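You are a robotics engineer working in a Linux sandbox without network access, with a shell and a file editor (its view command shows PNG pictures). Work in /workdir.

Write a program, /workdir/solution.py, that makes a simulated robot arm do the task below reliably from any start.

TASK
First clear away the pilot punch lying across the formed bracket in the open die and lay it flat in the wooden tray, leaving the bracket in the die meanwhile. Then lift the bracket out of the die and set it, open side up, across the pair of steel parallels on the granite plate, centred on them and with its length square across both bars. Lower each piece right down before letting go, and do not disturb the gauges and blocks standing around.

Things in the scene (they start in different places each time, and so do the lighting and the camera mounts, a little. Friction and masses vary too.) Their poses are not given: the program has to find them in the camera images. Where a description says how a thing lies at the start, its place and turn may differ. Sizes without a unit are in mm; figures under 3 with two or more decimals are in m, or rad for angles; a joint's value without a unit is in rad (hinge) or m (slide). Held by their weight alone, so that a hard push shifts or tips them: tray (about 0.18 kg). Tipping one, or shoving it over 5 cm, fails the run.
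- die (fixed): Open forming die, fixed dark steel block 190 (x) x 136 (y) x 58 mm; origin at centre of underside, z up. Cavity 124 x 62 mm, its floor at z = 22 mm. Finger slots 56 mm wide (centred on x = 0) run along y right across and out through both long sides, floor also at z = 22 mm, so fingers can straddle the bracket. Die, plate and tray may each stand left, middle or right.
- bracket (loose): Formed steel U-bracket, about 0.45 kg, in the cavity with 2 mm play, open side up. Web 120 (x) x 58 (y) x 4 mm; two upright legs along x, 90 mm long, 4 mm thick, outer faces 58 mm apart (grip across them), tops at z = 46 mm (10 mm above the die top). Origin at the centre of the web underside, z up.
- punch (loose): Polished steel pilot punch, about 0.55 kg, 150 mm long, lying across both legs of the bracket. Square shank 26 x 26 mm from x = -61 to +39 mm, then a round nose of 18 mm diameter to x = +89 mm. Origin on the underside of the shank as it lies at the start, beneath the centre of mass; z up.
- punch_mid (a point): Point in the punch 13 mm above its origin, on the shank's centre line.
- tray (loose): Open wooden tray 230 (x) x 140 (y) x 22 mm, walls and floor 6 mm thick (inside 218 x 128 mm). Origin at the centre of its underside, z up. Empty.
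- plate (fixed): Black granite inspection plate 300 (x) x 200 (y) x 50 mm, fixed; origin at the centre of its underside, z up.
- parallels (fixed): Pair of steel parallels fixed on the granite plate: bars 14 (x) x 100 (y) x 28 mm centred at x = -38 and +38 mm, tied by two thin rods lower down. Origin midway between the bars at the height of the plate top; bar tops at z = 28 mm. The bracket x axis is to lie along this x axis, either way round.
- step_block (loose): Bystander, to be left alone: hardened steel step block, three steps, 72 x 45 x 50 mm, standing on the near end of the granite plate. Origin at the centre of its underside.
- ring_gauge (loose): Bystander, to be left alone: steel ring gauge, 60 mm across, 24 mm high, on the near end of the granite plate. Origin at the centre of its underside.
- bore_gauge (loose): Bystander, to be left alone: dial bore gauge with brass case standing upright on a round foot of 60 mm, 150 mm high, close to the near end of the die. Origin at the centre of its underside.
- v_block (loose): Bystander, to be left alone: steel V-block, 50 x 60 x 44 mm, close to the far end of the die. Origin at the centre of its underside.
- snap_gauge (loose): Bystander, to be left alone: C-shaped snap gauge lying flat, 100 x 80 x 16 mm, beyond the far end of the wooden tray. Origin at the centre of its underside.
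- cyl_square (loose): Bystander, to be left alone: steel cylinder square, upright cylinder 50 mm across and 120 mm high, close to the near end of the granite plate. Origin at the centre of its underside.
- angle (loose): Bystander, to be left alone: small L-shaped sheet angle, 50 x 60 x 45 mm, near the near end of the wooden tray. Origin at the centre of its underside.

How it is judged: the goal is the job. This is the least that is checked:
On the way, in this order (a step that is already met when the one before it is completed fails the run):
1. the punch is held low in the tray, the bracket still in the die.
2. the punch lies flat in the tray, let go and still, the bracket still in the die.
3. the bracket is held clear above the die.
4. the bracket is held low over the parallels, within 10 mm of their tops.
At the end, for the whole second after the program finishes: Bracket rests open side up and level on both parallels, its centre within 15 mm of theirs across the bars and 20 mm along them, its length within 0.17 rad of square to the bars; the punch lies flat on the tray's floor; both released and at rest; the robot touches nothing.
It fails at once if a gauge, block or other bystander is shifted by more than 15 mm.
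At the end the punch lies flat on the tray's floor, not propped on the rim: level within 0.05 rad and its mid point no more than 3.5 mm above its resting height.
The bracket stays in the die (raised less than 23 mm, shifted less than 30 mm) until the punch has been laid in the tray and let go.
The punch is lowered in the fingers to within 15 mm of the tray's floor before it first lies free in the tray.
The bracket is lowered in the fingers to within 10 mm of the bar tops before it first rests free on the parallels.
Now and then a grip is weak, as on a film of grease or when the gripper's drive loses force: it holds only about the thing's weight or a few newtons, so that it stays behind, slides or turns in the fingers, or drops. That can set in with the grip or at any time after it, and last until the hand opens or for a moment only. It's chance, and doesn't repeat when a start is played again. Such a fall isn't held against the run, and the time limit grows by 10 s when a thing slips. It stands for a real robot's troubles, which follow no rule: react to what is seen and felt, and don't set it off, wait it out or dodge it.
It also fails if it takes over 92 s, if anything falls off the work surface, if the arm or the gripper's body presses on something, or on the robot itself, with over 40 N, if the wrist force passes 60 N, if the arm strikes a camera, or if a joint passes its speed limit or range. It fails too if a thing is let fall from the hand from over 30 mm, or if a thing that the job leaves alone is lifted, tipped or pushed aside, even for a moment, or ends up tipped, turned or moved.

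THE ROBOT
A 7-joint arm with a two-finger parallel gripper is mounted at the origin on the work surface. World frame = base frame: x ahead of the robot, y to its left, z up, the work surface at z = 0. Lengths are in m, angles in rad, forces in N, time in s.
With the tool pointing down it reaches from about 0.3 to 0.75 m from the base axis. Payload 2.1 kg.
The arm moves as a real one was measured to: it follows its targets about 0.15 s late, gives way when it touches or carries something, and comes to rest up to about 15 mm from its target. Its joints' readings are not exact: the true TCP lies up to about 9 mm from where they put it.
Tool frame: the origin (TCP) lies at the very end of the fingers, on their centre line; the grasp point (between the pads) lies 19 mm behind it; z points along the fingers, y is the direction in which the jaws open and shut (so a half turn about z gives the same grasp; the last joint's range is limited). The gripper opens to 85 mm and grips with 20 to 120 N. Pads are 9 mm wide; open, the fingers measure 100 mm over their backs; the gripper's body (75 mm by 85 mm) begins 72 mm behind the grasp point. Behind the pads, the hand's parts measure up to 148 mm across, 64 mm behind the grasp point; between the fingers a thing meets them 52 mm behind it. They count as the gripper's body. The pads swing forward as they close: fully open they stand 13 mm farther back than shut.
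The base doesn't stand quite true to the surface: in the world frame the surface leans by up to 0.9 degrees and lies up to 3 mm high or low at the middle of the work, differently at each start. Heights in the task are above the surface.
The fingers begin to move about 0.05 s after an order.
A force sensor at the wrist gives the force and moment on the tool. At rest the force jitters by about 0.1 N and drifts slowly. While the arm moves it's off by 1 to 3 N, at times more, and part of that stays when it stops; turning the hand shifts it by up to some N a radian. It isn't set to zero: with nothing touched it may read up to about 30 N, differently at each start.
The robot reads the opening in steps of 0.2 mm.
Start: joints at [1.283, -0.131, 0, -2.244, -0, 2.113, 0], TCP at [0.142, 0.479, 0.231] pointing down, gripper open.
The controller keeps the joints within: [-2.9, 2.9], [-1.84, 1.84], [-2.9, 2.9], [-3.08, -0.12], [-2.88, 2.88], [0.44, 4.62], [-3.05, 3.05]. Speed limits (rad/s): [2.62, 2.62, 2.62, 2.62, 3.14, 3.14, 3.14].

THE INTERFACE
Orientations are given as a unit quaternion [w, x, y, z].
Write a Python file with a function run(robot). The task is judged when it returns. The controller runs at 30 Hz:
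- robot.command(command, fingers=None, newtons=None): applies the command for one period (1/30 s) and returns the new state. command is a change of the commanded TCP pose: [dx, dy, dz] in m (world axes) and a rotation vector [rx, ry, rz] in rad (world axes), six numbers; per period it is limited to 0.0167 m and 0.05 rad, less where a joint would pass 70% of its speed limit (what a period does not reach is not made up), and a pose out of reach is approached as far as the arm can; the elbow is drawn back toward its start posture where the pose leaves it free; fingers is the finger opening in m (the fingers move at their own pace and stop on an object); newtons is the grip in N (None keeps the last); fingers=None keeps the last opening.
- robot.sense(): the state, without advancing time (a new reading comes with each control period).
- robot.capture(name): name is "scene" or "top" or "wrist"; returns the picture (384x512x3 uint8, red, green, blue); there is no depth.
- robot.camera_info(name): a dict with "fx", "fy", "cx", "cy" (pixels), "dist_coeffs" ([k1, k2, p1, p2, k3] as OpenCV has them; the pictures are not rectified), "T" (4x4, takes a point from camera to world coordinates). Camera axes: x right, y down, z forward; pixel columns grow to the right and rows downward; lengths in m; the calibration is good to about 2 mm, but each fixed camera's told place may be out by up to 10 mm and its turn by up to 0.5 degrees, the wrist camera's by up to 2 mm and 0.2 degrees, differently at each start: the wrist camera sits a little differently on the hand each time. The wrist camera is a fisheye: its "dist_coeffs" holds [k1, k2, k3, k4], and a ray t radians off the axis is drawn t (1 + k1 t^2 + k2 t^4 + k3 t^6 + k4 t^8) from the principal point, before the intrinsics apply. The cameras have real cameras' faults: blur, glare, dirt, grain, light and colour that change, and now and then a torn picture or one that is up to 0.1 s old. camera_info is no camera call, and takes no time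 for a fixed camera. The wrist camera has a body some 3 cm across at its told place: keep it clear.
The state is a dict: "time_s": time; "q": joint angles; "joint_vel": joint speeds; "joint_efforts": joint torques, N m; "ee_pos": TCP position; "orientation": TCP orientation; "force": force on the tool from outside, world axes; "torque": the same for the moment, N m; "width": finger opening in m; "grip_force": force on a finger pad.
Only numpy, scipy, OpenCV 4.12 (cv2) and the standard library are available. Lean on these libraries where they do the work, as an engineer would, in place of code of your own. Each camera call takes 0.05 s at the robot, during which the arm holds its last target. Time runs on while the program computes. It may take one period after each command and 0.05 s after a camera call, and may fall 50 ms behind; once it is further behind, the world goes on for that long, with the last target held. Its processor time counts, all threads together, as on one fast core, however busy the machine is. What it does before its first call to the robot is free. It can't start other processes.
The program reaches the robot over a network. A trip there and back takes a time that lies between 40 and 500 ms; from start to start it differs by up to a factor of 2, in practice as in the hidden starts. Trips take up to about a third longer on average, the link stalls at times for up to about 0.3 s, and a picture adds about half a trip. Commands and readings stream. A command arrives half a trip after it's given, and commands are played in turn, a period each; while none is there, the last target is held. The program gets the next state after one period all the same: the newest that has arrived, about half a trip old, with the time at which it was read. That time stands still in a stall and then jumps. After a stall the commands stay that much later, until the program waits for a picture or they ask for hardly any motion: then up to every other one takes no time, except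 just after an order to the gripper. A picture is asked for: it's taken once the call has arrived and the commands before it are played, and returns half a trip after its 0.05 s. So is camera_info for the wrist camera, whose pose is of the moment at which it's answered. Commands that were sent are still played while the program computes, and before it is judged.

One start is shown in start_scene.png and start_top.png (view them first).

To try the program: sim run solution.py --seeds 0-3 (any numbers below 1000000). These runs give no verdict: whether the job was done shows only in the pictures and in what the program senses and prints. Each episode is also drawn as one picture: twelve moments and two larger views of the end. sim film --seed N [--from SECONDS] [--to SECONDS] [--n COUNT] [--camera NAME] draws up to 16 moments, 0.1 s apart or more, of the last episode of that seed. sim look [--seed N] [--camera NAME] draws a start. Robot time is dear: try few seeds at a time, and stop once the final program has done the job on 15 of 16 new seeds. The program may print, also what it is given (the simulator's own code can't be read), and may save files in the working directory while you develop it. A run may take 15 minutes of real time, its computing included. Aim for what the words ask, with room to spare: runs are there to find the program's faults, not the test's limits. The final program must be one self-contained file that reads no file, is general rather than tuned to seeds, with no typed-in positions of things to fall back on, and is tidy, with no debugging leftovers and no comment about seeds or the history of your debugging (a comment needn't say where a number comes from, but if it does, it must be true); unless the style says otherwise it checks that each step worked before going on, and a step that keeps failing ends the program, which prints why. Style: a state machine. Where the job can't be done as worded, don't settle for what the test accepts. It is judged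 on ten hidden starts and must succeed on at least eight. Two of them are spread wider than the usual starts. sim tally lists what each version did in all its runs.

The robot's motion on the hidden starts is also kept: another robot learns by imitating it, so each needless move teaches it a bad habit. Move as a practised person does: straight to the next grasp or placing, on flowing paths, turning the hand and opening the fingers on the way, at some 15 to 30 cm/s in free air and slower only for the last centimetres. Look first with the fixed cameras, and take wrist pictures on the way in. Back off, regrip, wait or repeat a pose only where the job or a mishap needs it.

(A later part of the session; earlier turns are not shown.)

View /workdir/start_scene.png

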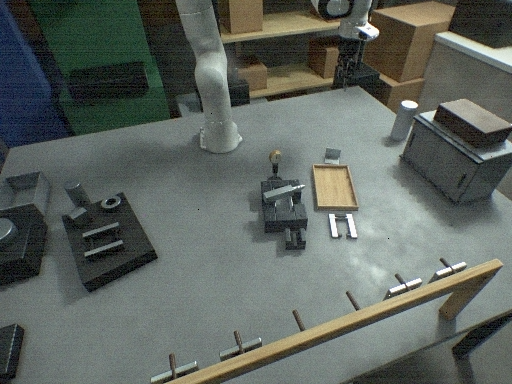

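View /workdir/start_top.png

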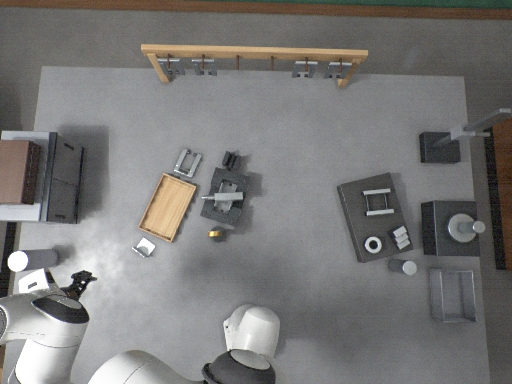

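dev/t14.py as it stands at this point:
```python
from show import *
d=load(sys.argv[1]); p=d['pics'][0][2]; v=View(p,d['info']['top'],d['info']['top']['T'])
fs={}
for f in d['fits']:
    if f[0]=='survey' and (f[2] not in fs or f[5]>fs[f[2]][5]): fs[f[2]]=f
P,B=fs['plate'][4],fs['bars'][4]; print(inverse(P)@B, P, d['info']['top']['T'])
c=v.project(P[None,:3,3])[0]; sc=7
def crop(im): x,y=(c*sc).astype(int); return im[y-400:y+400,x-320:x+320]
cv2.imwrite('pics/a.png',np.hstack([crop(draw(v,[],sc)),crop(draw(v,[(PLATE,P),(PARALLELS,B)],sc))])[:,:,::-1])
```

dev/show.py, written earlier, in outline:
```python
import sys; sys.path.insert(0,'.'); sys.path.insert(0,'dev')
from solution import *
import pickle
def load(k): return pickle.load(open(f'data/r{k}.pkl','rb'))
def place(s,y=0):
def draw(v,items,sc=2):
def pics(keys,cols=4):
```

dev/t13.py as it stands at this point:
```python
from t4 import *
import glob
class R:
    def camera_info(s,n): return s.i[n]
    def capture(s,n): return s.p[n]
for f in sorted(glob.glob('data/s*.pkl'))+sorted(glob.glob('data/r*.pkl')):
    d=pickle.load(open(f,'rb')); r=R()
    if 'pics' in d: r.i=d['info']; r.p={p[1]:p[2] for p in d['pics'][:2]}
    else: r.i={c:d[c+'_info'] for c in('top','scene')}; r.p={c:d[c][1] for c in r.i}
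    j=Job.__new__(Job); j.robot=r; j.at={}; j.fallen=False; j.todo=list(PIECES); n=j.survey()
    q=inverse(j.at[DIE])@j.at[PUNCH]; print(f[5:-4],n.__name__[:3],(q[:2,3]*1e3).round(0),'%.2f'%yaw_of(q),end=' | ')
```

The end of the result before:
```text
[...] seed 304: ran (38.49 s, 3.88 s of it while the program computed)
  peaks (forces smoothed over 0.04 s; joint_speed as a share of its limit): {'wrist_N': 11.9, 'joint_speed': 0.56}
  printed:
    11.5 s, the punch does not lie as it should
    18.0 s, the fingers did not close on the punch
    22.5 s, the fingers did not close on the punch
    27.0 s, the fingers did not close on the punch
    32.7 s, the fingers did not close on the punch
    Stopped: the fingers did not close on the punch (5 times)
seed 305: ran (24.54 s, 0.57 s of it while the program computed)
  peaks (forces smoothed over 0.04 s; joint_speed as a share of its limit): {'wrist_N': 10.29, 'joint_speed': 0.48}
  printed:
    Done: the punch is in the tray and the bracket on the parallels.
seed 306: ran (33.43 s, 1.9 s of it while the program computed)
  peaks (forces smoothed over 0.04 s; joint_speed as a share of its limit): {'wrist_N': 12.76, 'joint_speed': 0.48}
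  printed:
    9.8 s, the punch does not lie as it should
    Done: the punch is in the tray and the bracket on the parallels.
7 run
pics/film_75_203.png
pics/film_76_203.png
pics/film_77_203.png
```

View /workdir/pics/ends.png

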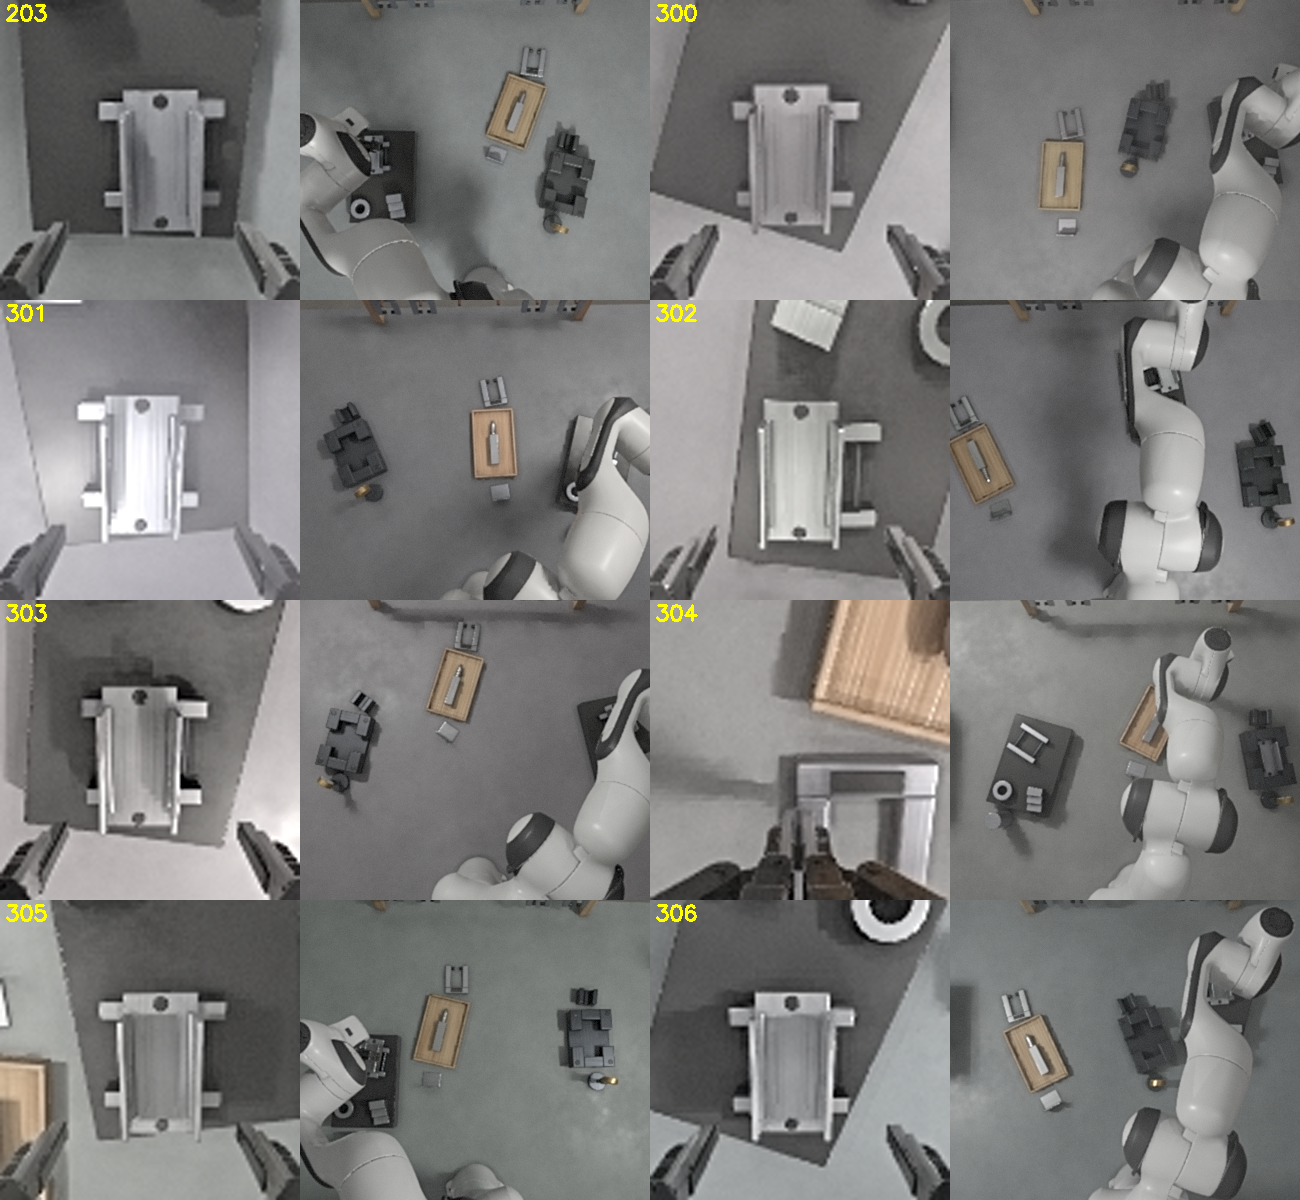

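```bash
cd /workdir && sim tally | tail -1; cp pics/film_*_304.png pics/old304.png; for s in 302 304 306; do sim run dev/logged.py --seeds $s | grep -v drawn; done
```

View /workdir/pics/old304.png

```text
version 15, solution.py as it stands: 8 runs, on seeds 203,300-306; peak wrist force 14 N, highest fall 0 mm, largest shift of a thing to be left alone 0 mm
seed 302: ran (27.02 s, 0.57 s of it while the program computed)
  peaks (forces smoothed over 0.04 s; joint_speed as a share of its limit): {'wrist_N': 11.55, 'joint_speed': 0.33}
  printed:
      0.0 survey plate 0.56 tray 0.70 die 0.69 die 0.68 die 0.68 bars 0.83 bars 0.71 punch 0.62 punch 0.78 punch 0.70 punch 0.67 punch 0.63
      5.0 sight_piece die 0.67[-9 -8 -3 t0.01] punch 0.78[-0 0 -0 t0.00]
      5.4 descend err [ 1. -0.  3.  0.  4.  1.]
      6.3 close moved [ 0.  1. -3.] F [1. 0. 4.]
    6.9 s, the grip on the punch went weak
      7.2 close moved [ 2.  6. -5.] F [ 1. -1. -5.]
     11.8 sight_rest punch 0.78[2 1 2 t0.04] tray 0.85[13 20 1 t0.00]
     12.0 lower err [  2.  -0.   4.  -8. -10.   5.]
     13.4 release punch 0.66[-4 2 -3 t0.03] punch 0.65[-0 4 0 t0.05]
     18.3 sight_piece die 0.81[1 -1 3 t0.01] bracket 0.77[0 0 1 t0.00]
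     18.4 descend err [-1.  1.  3.  1. -2. -0.]
     19.7 close moved [ 2.  1. -2.] F [ 1.  0. -3.]
     22.9 sight_rest bracket 0.83[0 -0 -1 t0.03] plate 0.87[6 -9 0 t0.01]
     23.2 lower err [ 3.  1.  6. -1. -3. -1.]
     24.3 release bracket 0.84[1 1 3 t0.02] bars 0.72[3 12 2 t0.00]
    Done: the punch is in the tray and the bracket on the parallels.
    key 82367
    END off [ -3.1 -12.2  29.1] yaw -0.009 0.85 0.80
1 run
seed 304: ran (23.65 s, 0.53 s of it while the program computed)
  peaks (forces smoothed over 0.04 s; joint_speed as a share of its limit): {'wrist_N': 11.03, 'joint_speed': 0.56}
  printed:
      0.0 survey plate 0.61 tray 0.71 die 0.62 die 0.61 die 0.31 bars 0.90 bars 0.56 punch 0.80 punch 0.81 punch 0.32 punch 0.50 punch 0.48
      4.9 sight_piece die 0.74[1 -18 -2 t0.00] punch 0.82[-1 -0 -0 t0.00]
      5.2 descend err [ 0.  1.  3. -1.  5.  1.]
      6.1 close moved [ 3. -0. -4.] F [-2. -0.  2.]
      9.0 sight_rest punch 0.81[-1 -1 -4 t0.04] tray 0.73[3 -2 -1 t0.00]
      9.3 lower err [ 1. -0. -2. -3. -9. -1.]
     11.0 release punch 0.59[-1 1 -1 t0.04] punch 0.78[4 -4 -4 t0.16] punch 0.68[2 -1 -2 t0.03] punch 0.74[-0 0 -0 t0.04]
     14.1 sight_piece die 0.68[-1 -3 2 t0.00] bracket 0.74[0 0 -0 t0.00]
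     14.2 descend err [-1.  1.  3.  0. -0.  0.]
     15.5 close moved [ 1.  1. -2.] F [-4.  3. 11.]
     19.8 sight_rest bracket 0.84[-1 -1 -4 t0.03] plate 0.81[8 9 1 t0.01]
     20.0 lower err [ 4.  2.  7. -1. -7. -2.]
     21.0 release bracket 0.84[0 1 3 t0.02] bars 0.60[-1 2 2 t0.00]
    Done: the punch is in the tray and the bracket on the parallels.
    key 72977
    END off [ 6.1  3.9 28.1] yaw -0.006 0.84 0.86
1 run
seed 306: ran (20.52 s, 0.6 s of it while the program computed)
  peaks (forces smoothed over 0.04 s; joint_speed as a share of its limit): {'wrist_N': 11.53, 'joint_speed': 0.48}
  printed:
      0.0 survey plate 0.66 tray 0.77 die 0.64 die 0.47 die 0.35 bars 0.85 bars 0.69 punch 0.89 punch 0.86 punch 0.43 punch 0.50 punch 0.58
      3.7 sight_piece die 0.71[3 -4 3 t0.00] punch 0.85[-1 -3 -1 t0.00]
      4.0 descend err [ 0.  0.  3. -7.  6. -1.]
      4.9 close moved [ 0. -1. -3.] F [-1.  0.  6.]
      7.7 sight_rest punch 0.89[-2 -0 -0 t0.02] tray 0.70[7 2 0 t0.00]
      8.0 lower err [ 1.  1.  4.  1. -5. -1.]
      9.4 release punch 0.55[0 1 -1 t0.01] punch 0.56[1 1 0 t0.02]
     12.2 sight_piece die 0.62[2 -1 -0 t0.00] bracket 0.75[-1 0 0 t0.00]
     12.4 descend err [-1.  0.  3.  0. -0.  1.]
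     13.7 close moved [ 0.  0. -2.] F [ 0. -0. -2.]
     16.2 sight_rest bracket 0.71[-1 0 -0 t0.04] plate 0.70[-1 -6 -7 t0.00]
     16.5 lower err [ 2. -0.  4.  1. -1. -1.]
     17.6 release bracket 0.73[0 -1 4 t0.02] bars 0.60[1 -4 3 t0.00]
    Done: the punch is in the tray and the bracket on the parallels.
    key 31059
    END off [ 2.6  3.7 28.4] yaw 0.010 0.84 0.81
1 run
```

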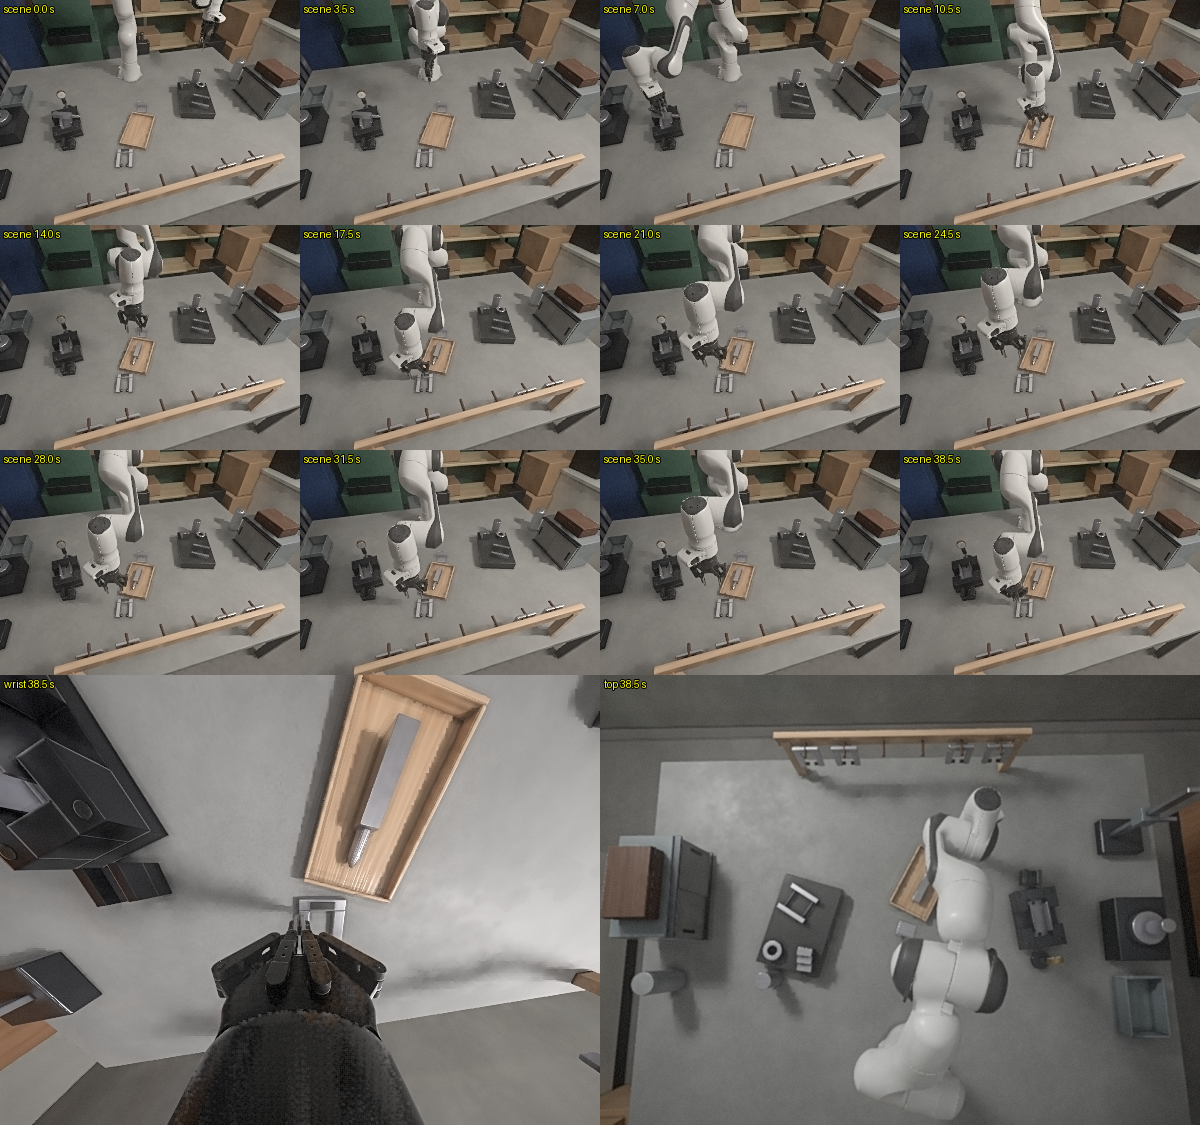

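```bash
cd /workdir && python3 dev/t14.py 82367 && cp pics/a.png pics/b.png && python3 - <<'E'
import sys; sys.path[:0]=['.','dev']
from show import *
pics(['82367','72977','31059'],cols=5)
E
```

View /workdir/pics/b.png

View /workdir/pics/a.png

```text
[[ 0.988 -0.156 -0.     0.044]
 [ 0.156  0.988 -0.    -0.034]
 [ 0.     0.     1.     0.05 ]
 [ 0.     0.     0.     1.   ]] [[ 0.991 -0.131  0.     0.653]
 [ 0.131  0.991  0.    -0.084]
 [-0.    -0.     1.     0.   ]
 [ 0.     0.     0.     1.   ]] [[-0.026 -0.986  0.166  0.298]
 [-1.     0.025 -0.01   0.003]
 [ 0.006 -0.167 -0.986  1.193]
 [ 0.     0.     0.     1.   ]]
```

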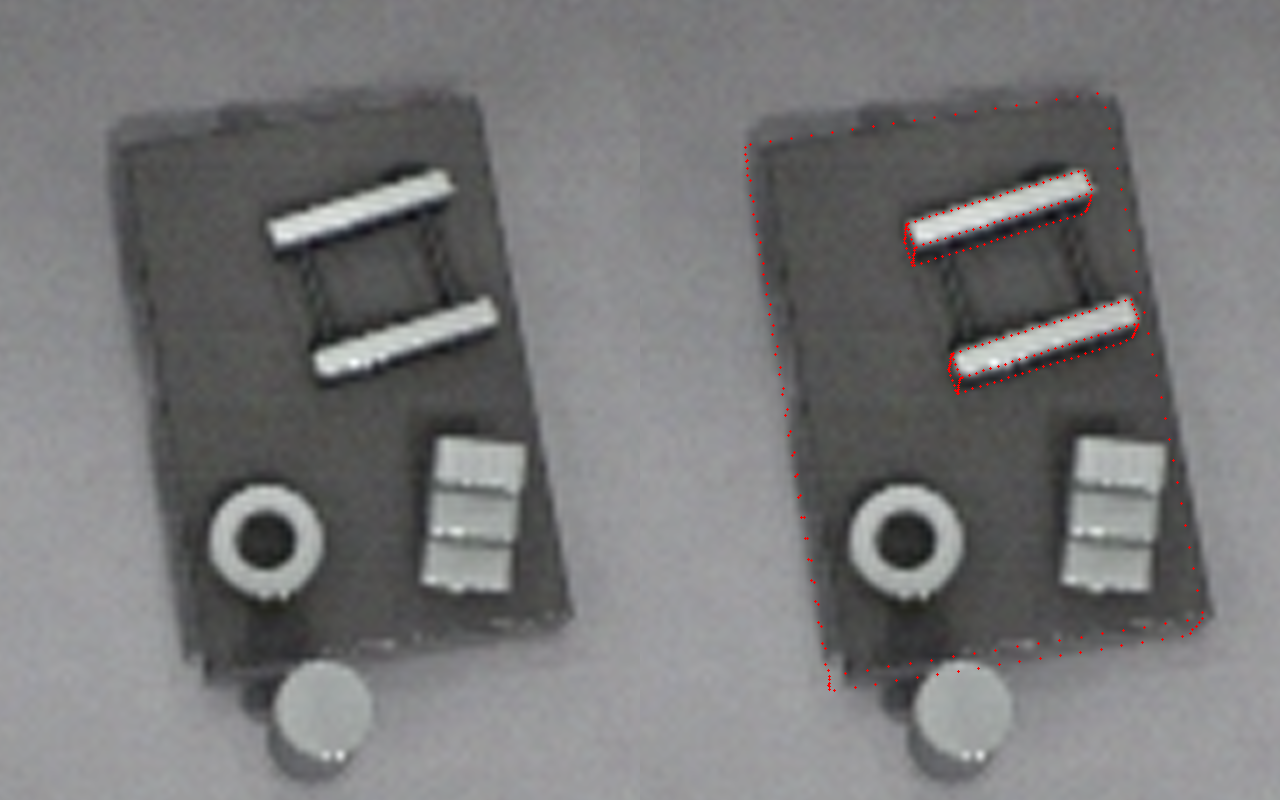

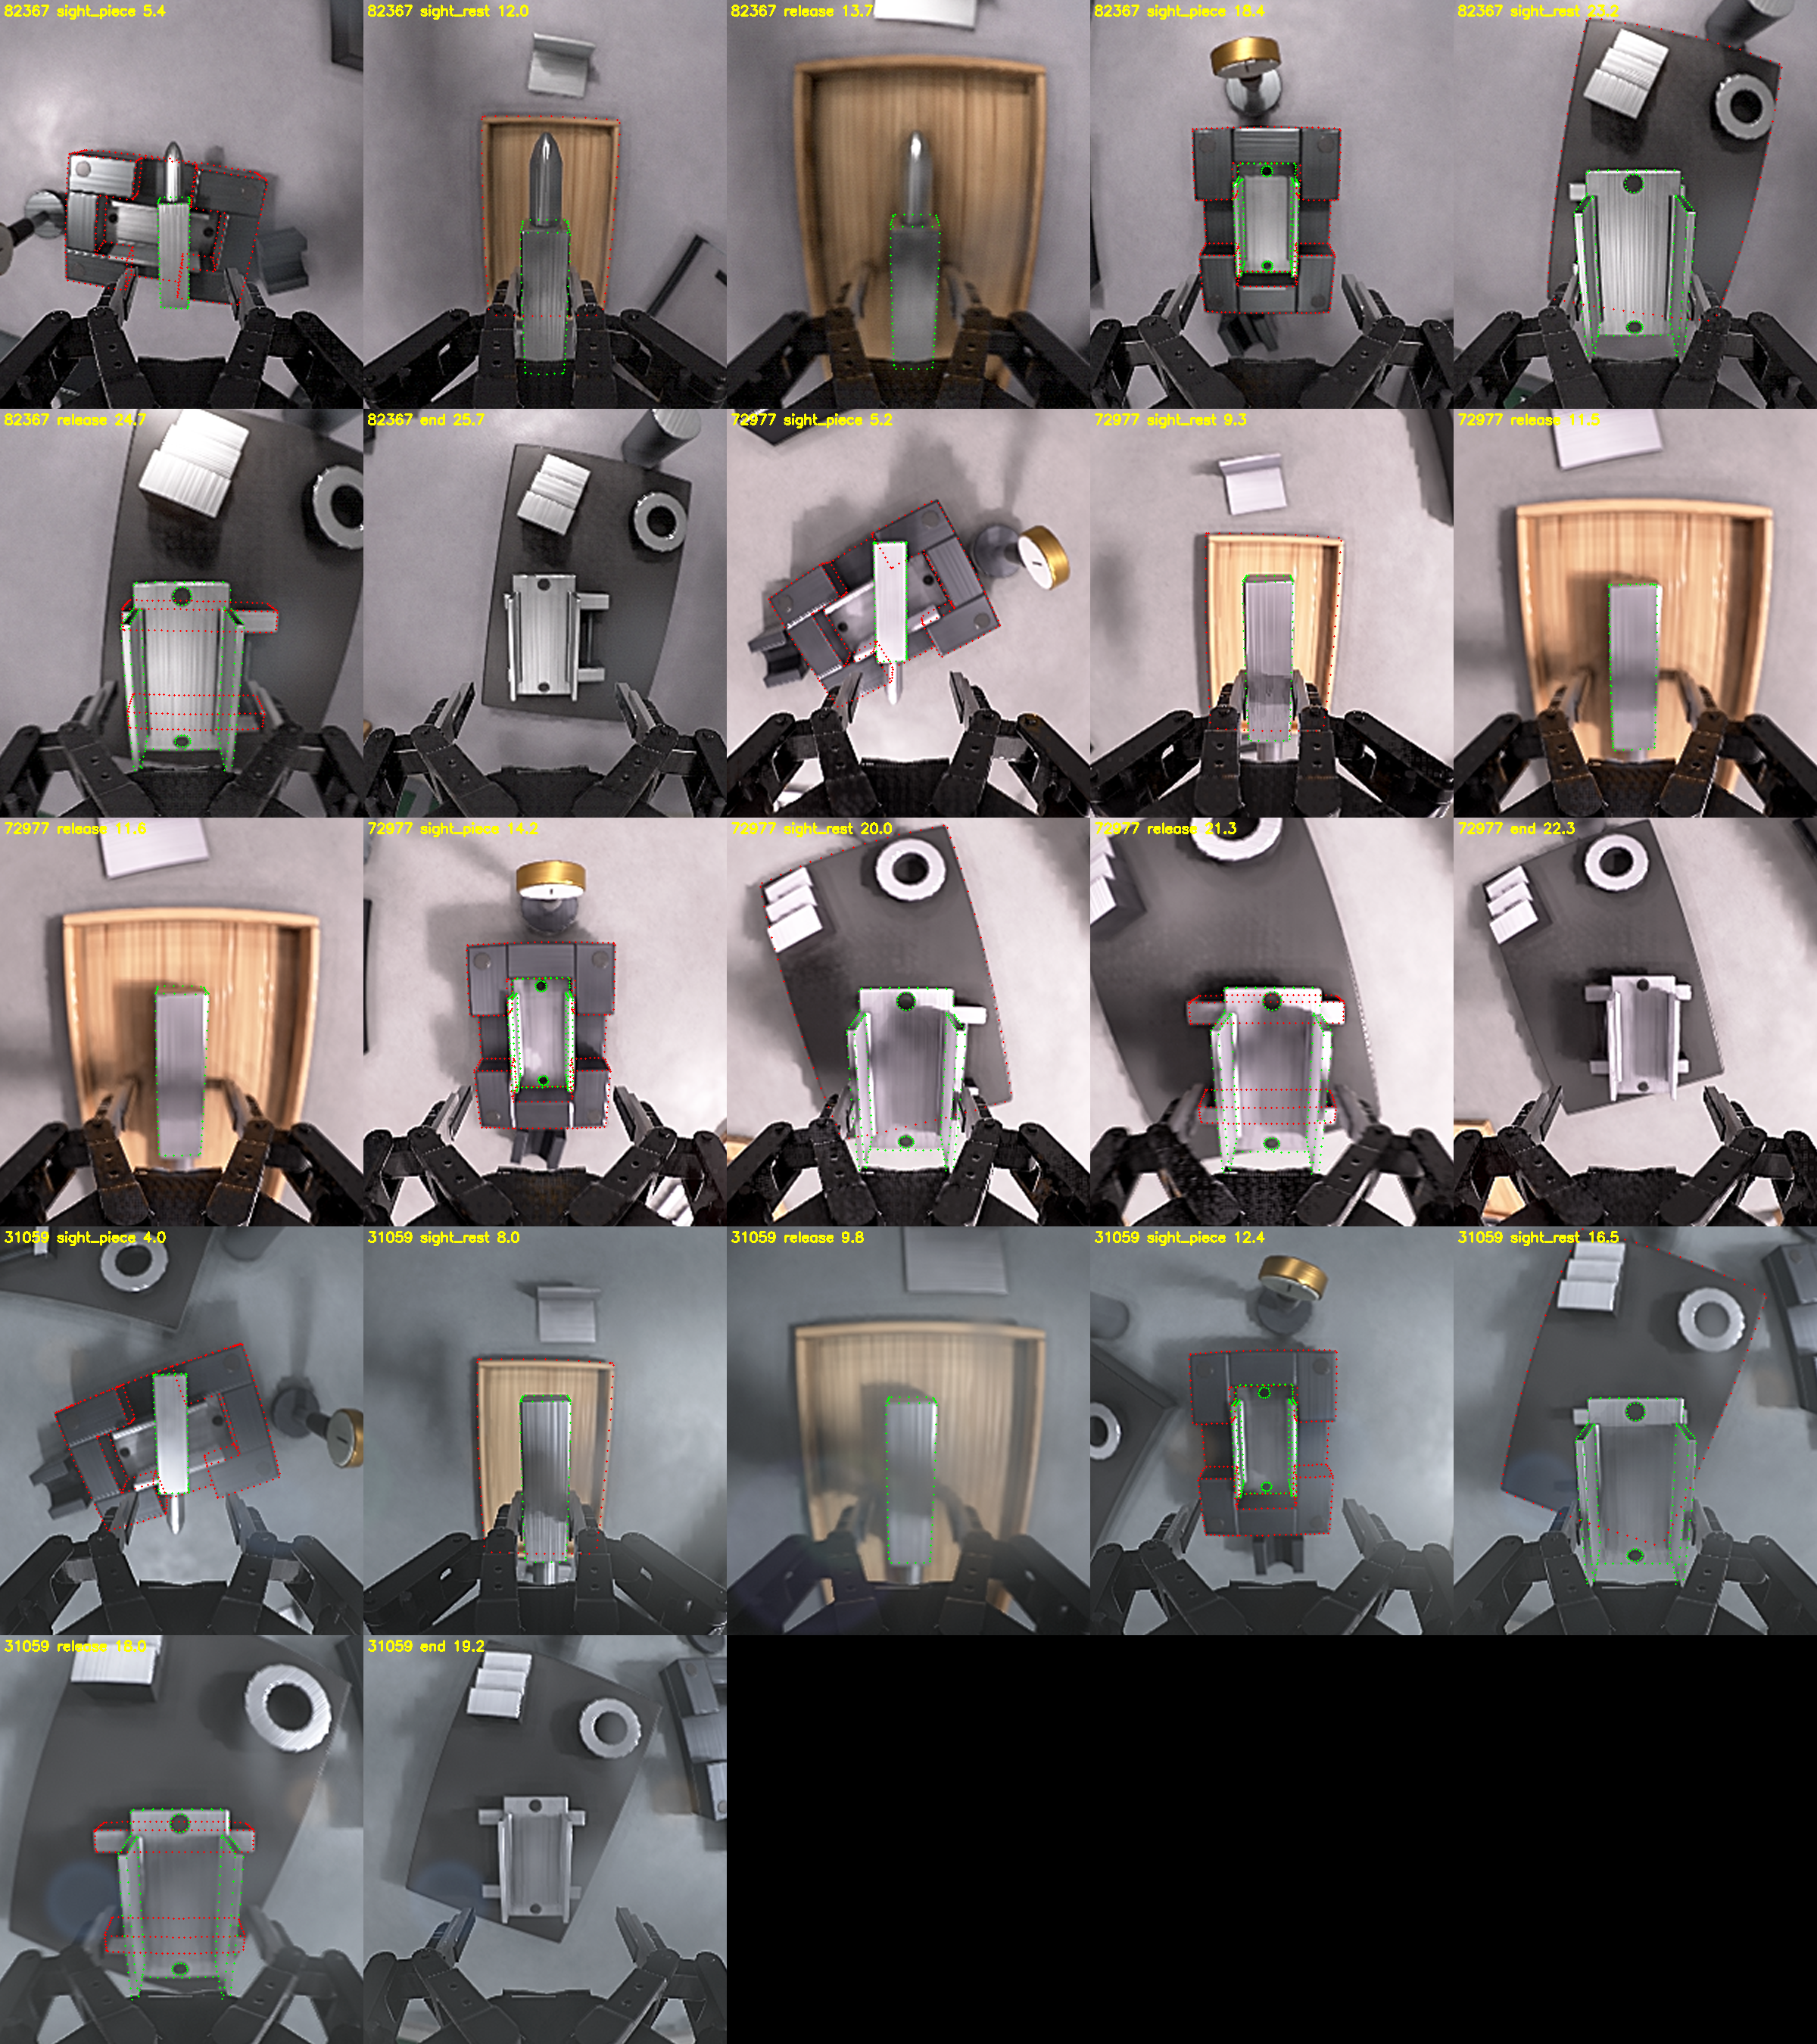

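```bash
cd /workdir && cat > dev/inj3.py <<'E'

_wp=Job.well_placed; _n=[0]
def wp(s,v):
    _n[0]+=1
    return _wp(s,v) and _n[0]>2
Job.well_placed=wp
TRIES=2
_close=Job.close
def close(s):
    if s.fallen: raise Failure('data taken')
    return _close(s)
Job.close=close
E
cat dev/logged.py dev/inj3.py > dev/injected3.py; cp data/r72977.pkl data/r72978.pkl; sim run dev/injected3.py --seeds 304 | grep -v drawn
cat > dev/t17.py <<'E'
from show import *
import glob
def view(d,n,T):
    pc=d['pics'][n]; return View(pc[2],d['info']['wrist'],T,True,[(hand_shape(pc[4]['width']),T@inverse(d['mount']))])
for f in sorted(glob.glob('data/r*.pkl')):
    d=pickle.load(open(f,'rb')); F=d['fits']; line=f[5:-4]
    for w in [x for x in F if x[0]=='release' and x[2]=='punch'][:1]:
        v=view(d,w[1],w[6])
        for vv in (v,v.warmth()):
            a=fit([vv],PUNCH,w[3],LET_GO); b=max(fit([vv],PUNCH,w[3]@pose(y=s),LET_GO).score for s in(-.04,.04))
            line+='  %.2f %-14s neg %.2f'%(a.score,((a.pose-w[3])[:3,3]*1e3).round(0),b)
    R=[x for x in F if x[0]=='release' and x[2]=='bars']; W=[x for x in F if x[2]=='plate' and x[0]=='sight_rest']
    if R and W:
        w=W[-1]; v=view(d,w[1],w[6]); br=[x for x in F if x[2]=='bracket' and x[1]==w[1]][0][4]
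        prior=R[-1][3]; b=fit([v],PARALLELS,prior,(.008,.014,.002,.005,.005,.03),[(BRACKET,br)])
        n=len(v.edge_offsets(PARALLELS,b.pose,[(BRACKET,br)],3)[2])
        line+=' | h %.0f n %d  %.2f %s truth %.2f %s'%((br[2,3]-prior[2,3]-.028)*1e3,n,b.score,((inverse(prior)@b.pose)[:2,3]*1e3).round(0),R[-1][5],((inverse(prior)@R[-1][4])[:2,3]*1e3).round(0))
    print(line)
E
python3 dev/t17.py
```

```text
seed 304: ran (18.98 s, 1.54 s of it while the program computed)
  peaks (forces smoothed over 0.04 s; joint_speed as a share of its limit): {'wrist_N': 10.46, 'joint_speed': 0.56}
  printed:
      0.0 survey plate 0.61 tray 0.71 die 0.62 die 0.61 die 0.31 bars 0.90 bars 0.56 punch 0.80 punch 0.81 punch 0.32 punch 0.50 punch 0.48
      5.0 sight_piece die 0.74[1 -18 -3 t0.00] punch 0.80[-1 -1 -0 t0.00]
      5.3 descend err [ 1.  1.  3. -0.  4.  1.]
      6.2 close moved [ 3. -0. -3.] F [0. 0. 1.]
      9.0 sight_rest punch 0.88[-1 -1 -3 t0.04] tray 0.81[3 -2 -1 t0.00]
      9.3 lower err [ 1. -0. -1. -3. -9. -1.]
    11.6 s, the punch does not lie as it should
     11.0 release punch 0.69[1 1 4 t0.01] punch 0.75[4 -4 -3 t0.15] punch 0.64[1 -0 -1 t0.01] punch 0.74[-0 0 1 t0.03]
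          found 0.47 [ 0.513 -0.093 -0.001] tilt 0.08
          found 0.67 [ 0.69  -0.207 -0.01 ] tilt 0.01
          found 0.75 [ 0.682 -0.208  0.013] tilt 0.10
     16.3 descend err [-2.  1.  3. -4.  5.  0.]
    Stopped data taken
    key 72977
1 run
r01029  0.75 [ 0. -2. -1.]  neg 0.28  0.89 [ 2. -1.  5.]  neg 0.07 | h 75 n 7  0.00 [0. 0.] truth 0.79 [0. 1.]
r07780  0.81 [-2.  0.  1.]  neg 0.30  0.68 [-4.  1.  7.]  neg 0.23
r09757  0.83 [ 1.  2. -1.]  neg 0.44  0.89 [-0.  1.  1.]  neg 0.21 | h 66 n 8  0.79 [-2. -1.] truth 0.62 [-2.  3.]
r14020  0.81 [-2.  1.  1.]  neg 0.39  0.59 [-4.  2.  6.]  neg 0.13
r20826
r24499  0.76 [-3. -0. -1.]  neg 0.26  0.70 [-4. -1.  3.]  neg 0.27 | h 80 n 7  0.00 [-0.  0.] truth 0.66 [-2.  0.]
r31059  0.55 [ 0.  1. -1.]  neg 0.23  0.41 [-1. -0.  3.]  neg 0.19 | h 81 n 6  0.00 [-0.  0.] truth 0.60 [ 0. -4.]
r42995  0.72 [-1.  0. -3.]  neg 0.38  0.80 [-3.  0.  6.]  neg 0.14 | h 84 n 5  0.00 [0. 0.] truth 0.63 [-2. -7.]
r44582  0.82 [-0.  1.  4.]  neg 0.42  0.72 [-3.  1.  7.]  neg 0.18 | h 77 n 4  0.00 [-0.  0.] truth 0.67 [-2.  2.]
r45173  0.59 [ 1.  0. -4.]  neg 0.35  0.70 [-0.  0.  2.]  neg 0.19 | h 88 n 9  0.89 [-2. -1.] truth 0.68 [-2. -3.]
r46197  0.69 [ 1.  0. -2.]  neg 0.27  0.61 [-1.  1.  1.]  neg 0.11 | h 76 n 12  0.84 [1. 1.] truth 0.67 [-1. -0.]
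r47804  0.82 [-0. -0.  3.]  neg 0.40  0.75 [-1. -0.  6.]  neg 0.10
r56130  0.92 [-1. -3. -2.]  neg 0.28  0.86 [-2. -3.  4.]  neg 0.21
r57721  0.68 [ 2.  0. -3.]  neg 0.26  0.72 [-1. -0. -0.]  neg 0.17 | h 73 n 5  0.00 [0. 0.] truth 0.65 [-2.  1.]
r63888  0.66 [1. 0. 0.]     neg 0.35  0.70 [-0. -0.  2.]  neg 0.20 | h 79 n 7  0.00 [0. 0.] truth 0.55 [-2. -2.]
r68883  0.70 [-1.  1.  1.]  neg 0.29  0.77 [-1. -0. -5.]  neg 0.23
r72977  0.69 [1. 1. 4.]     neg 0.48  0.73 [-0.  1.  7.]  neg 0.26
r72978  0.59 [-1.  1. -1.]  neg 0.48  0.76 [-0.  1.  7.]  neg 0.26 | h 72 n 17  0.71 [-1.  2.] truth 0.60 [-3.  1.]
r73261  0.66 [ 1. -1. -1.]  neg 0.37  0.73 [-1. -1.  4.]  neg 0.16 | h 82 n 5  0.00 [ 0. -0.] truth 0.70 [-2.  1.]
r75558  0.78 [-1. -0.  2.]  neg 0.25  0.58 [-2.  1.  4.]  neg 0.10 | h 84 n 5  0.00 [-0.  0.] truth 0.57 [-2. -5.]
r77189  0.75 [-1.  0.  1.]  neg 0.33  0.65 [-1. -0.  2.]  neg 0.20 | h 82 n 6  0.00 [0. 0.] truth 0.71 [ 2. -2.]
r82367  0.66 [-4.  2. -3.]  neg 0.26  0.59 [-4.  2.  2.]  neg 0.27 | h 75 n 14  0.00 [0. 0.] truth 0.72 [ 6. 11.]
r89068  0.72 [ 0. -1. -3.]  neg 0.37  0.73 [-1. -1. -1.]  neg 0.19 | h 85 n 7  0.00 [-0.  0.] truth 0.62 [-2.  1.]
r90275  0.76 [-2.  0. -2.]  neg 0.32  0.81 [-1. -0. -1.]  neg 0.17
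r95915  0.74 [ 0.  0. -2.]  neg 0.27  0.69 [-0. -0. -1.]  neg 0.21 | h 82 n 4  0.00 [ 0. -0.] truth 0.74 [4. 1.]
r99300  0.81 [ 0. -0. -0.]  neg 0.35  0.72 [-0.  0.  2.]  neg 0.23 | h 79 n 7  0.00 [-0. -0.] truth 0.60 [1. 7.]
r99919  0.75 [-2.  0. -4.]  neg 0.30  0.78 [-3.  0.  4.]  neg 0.22
```

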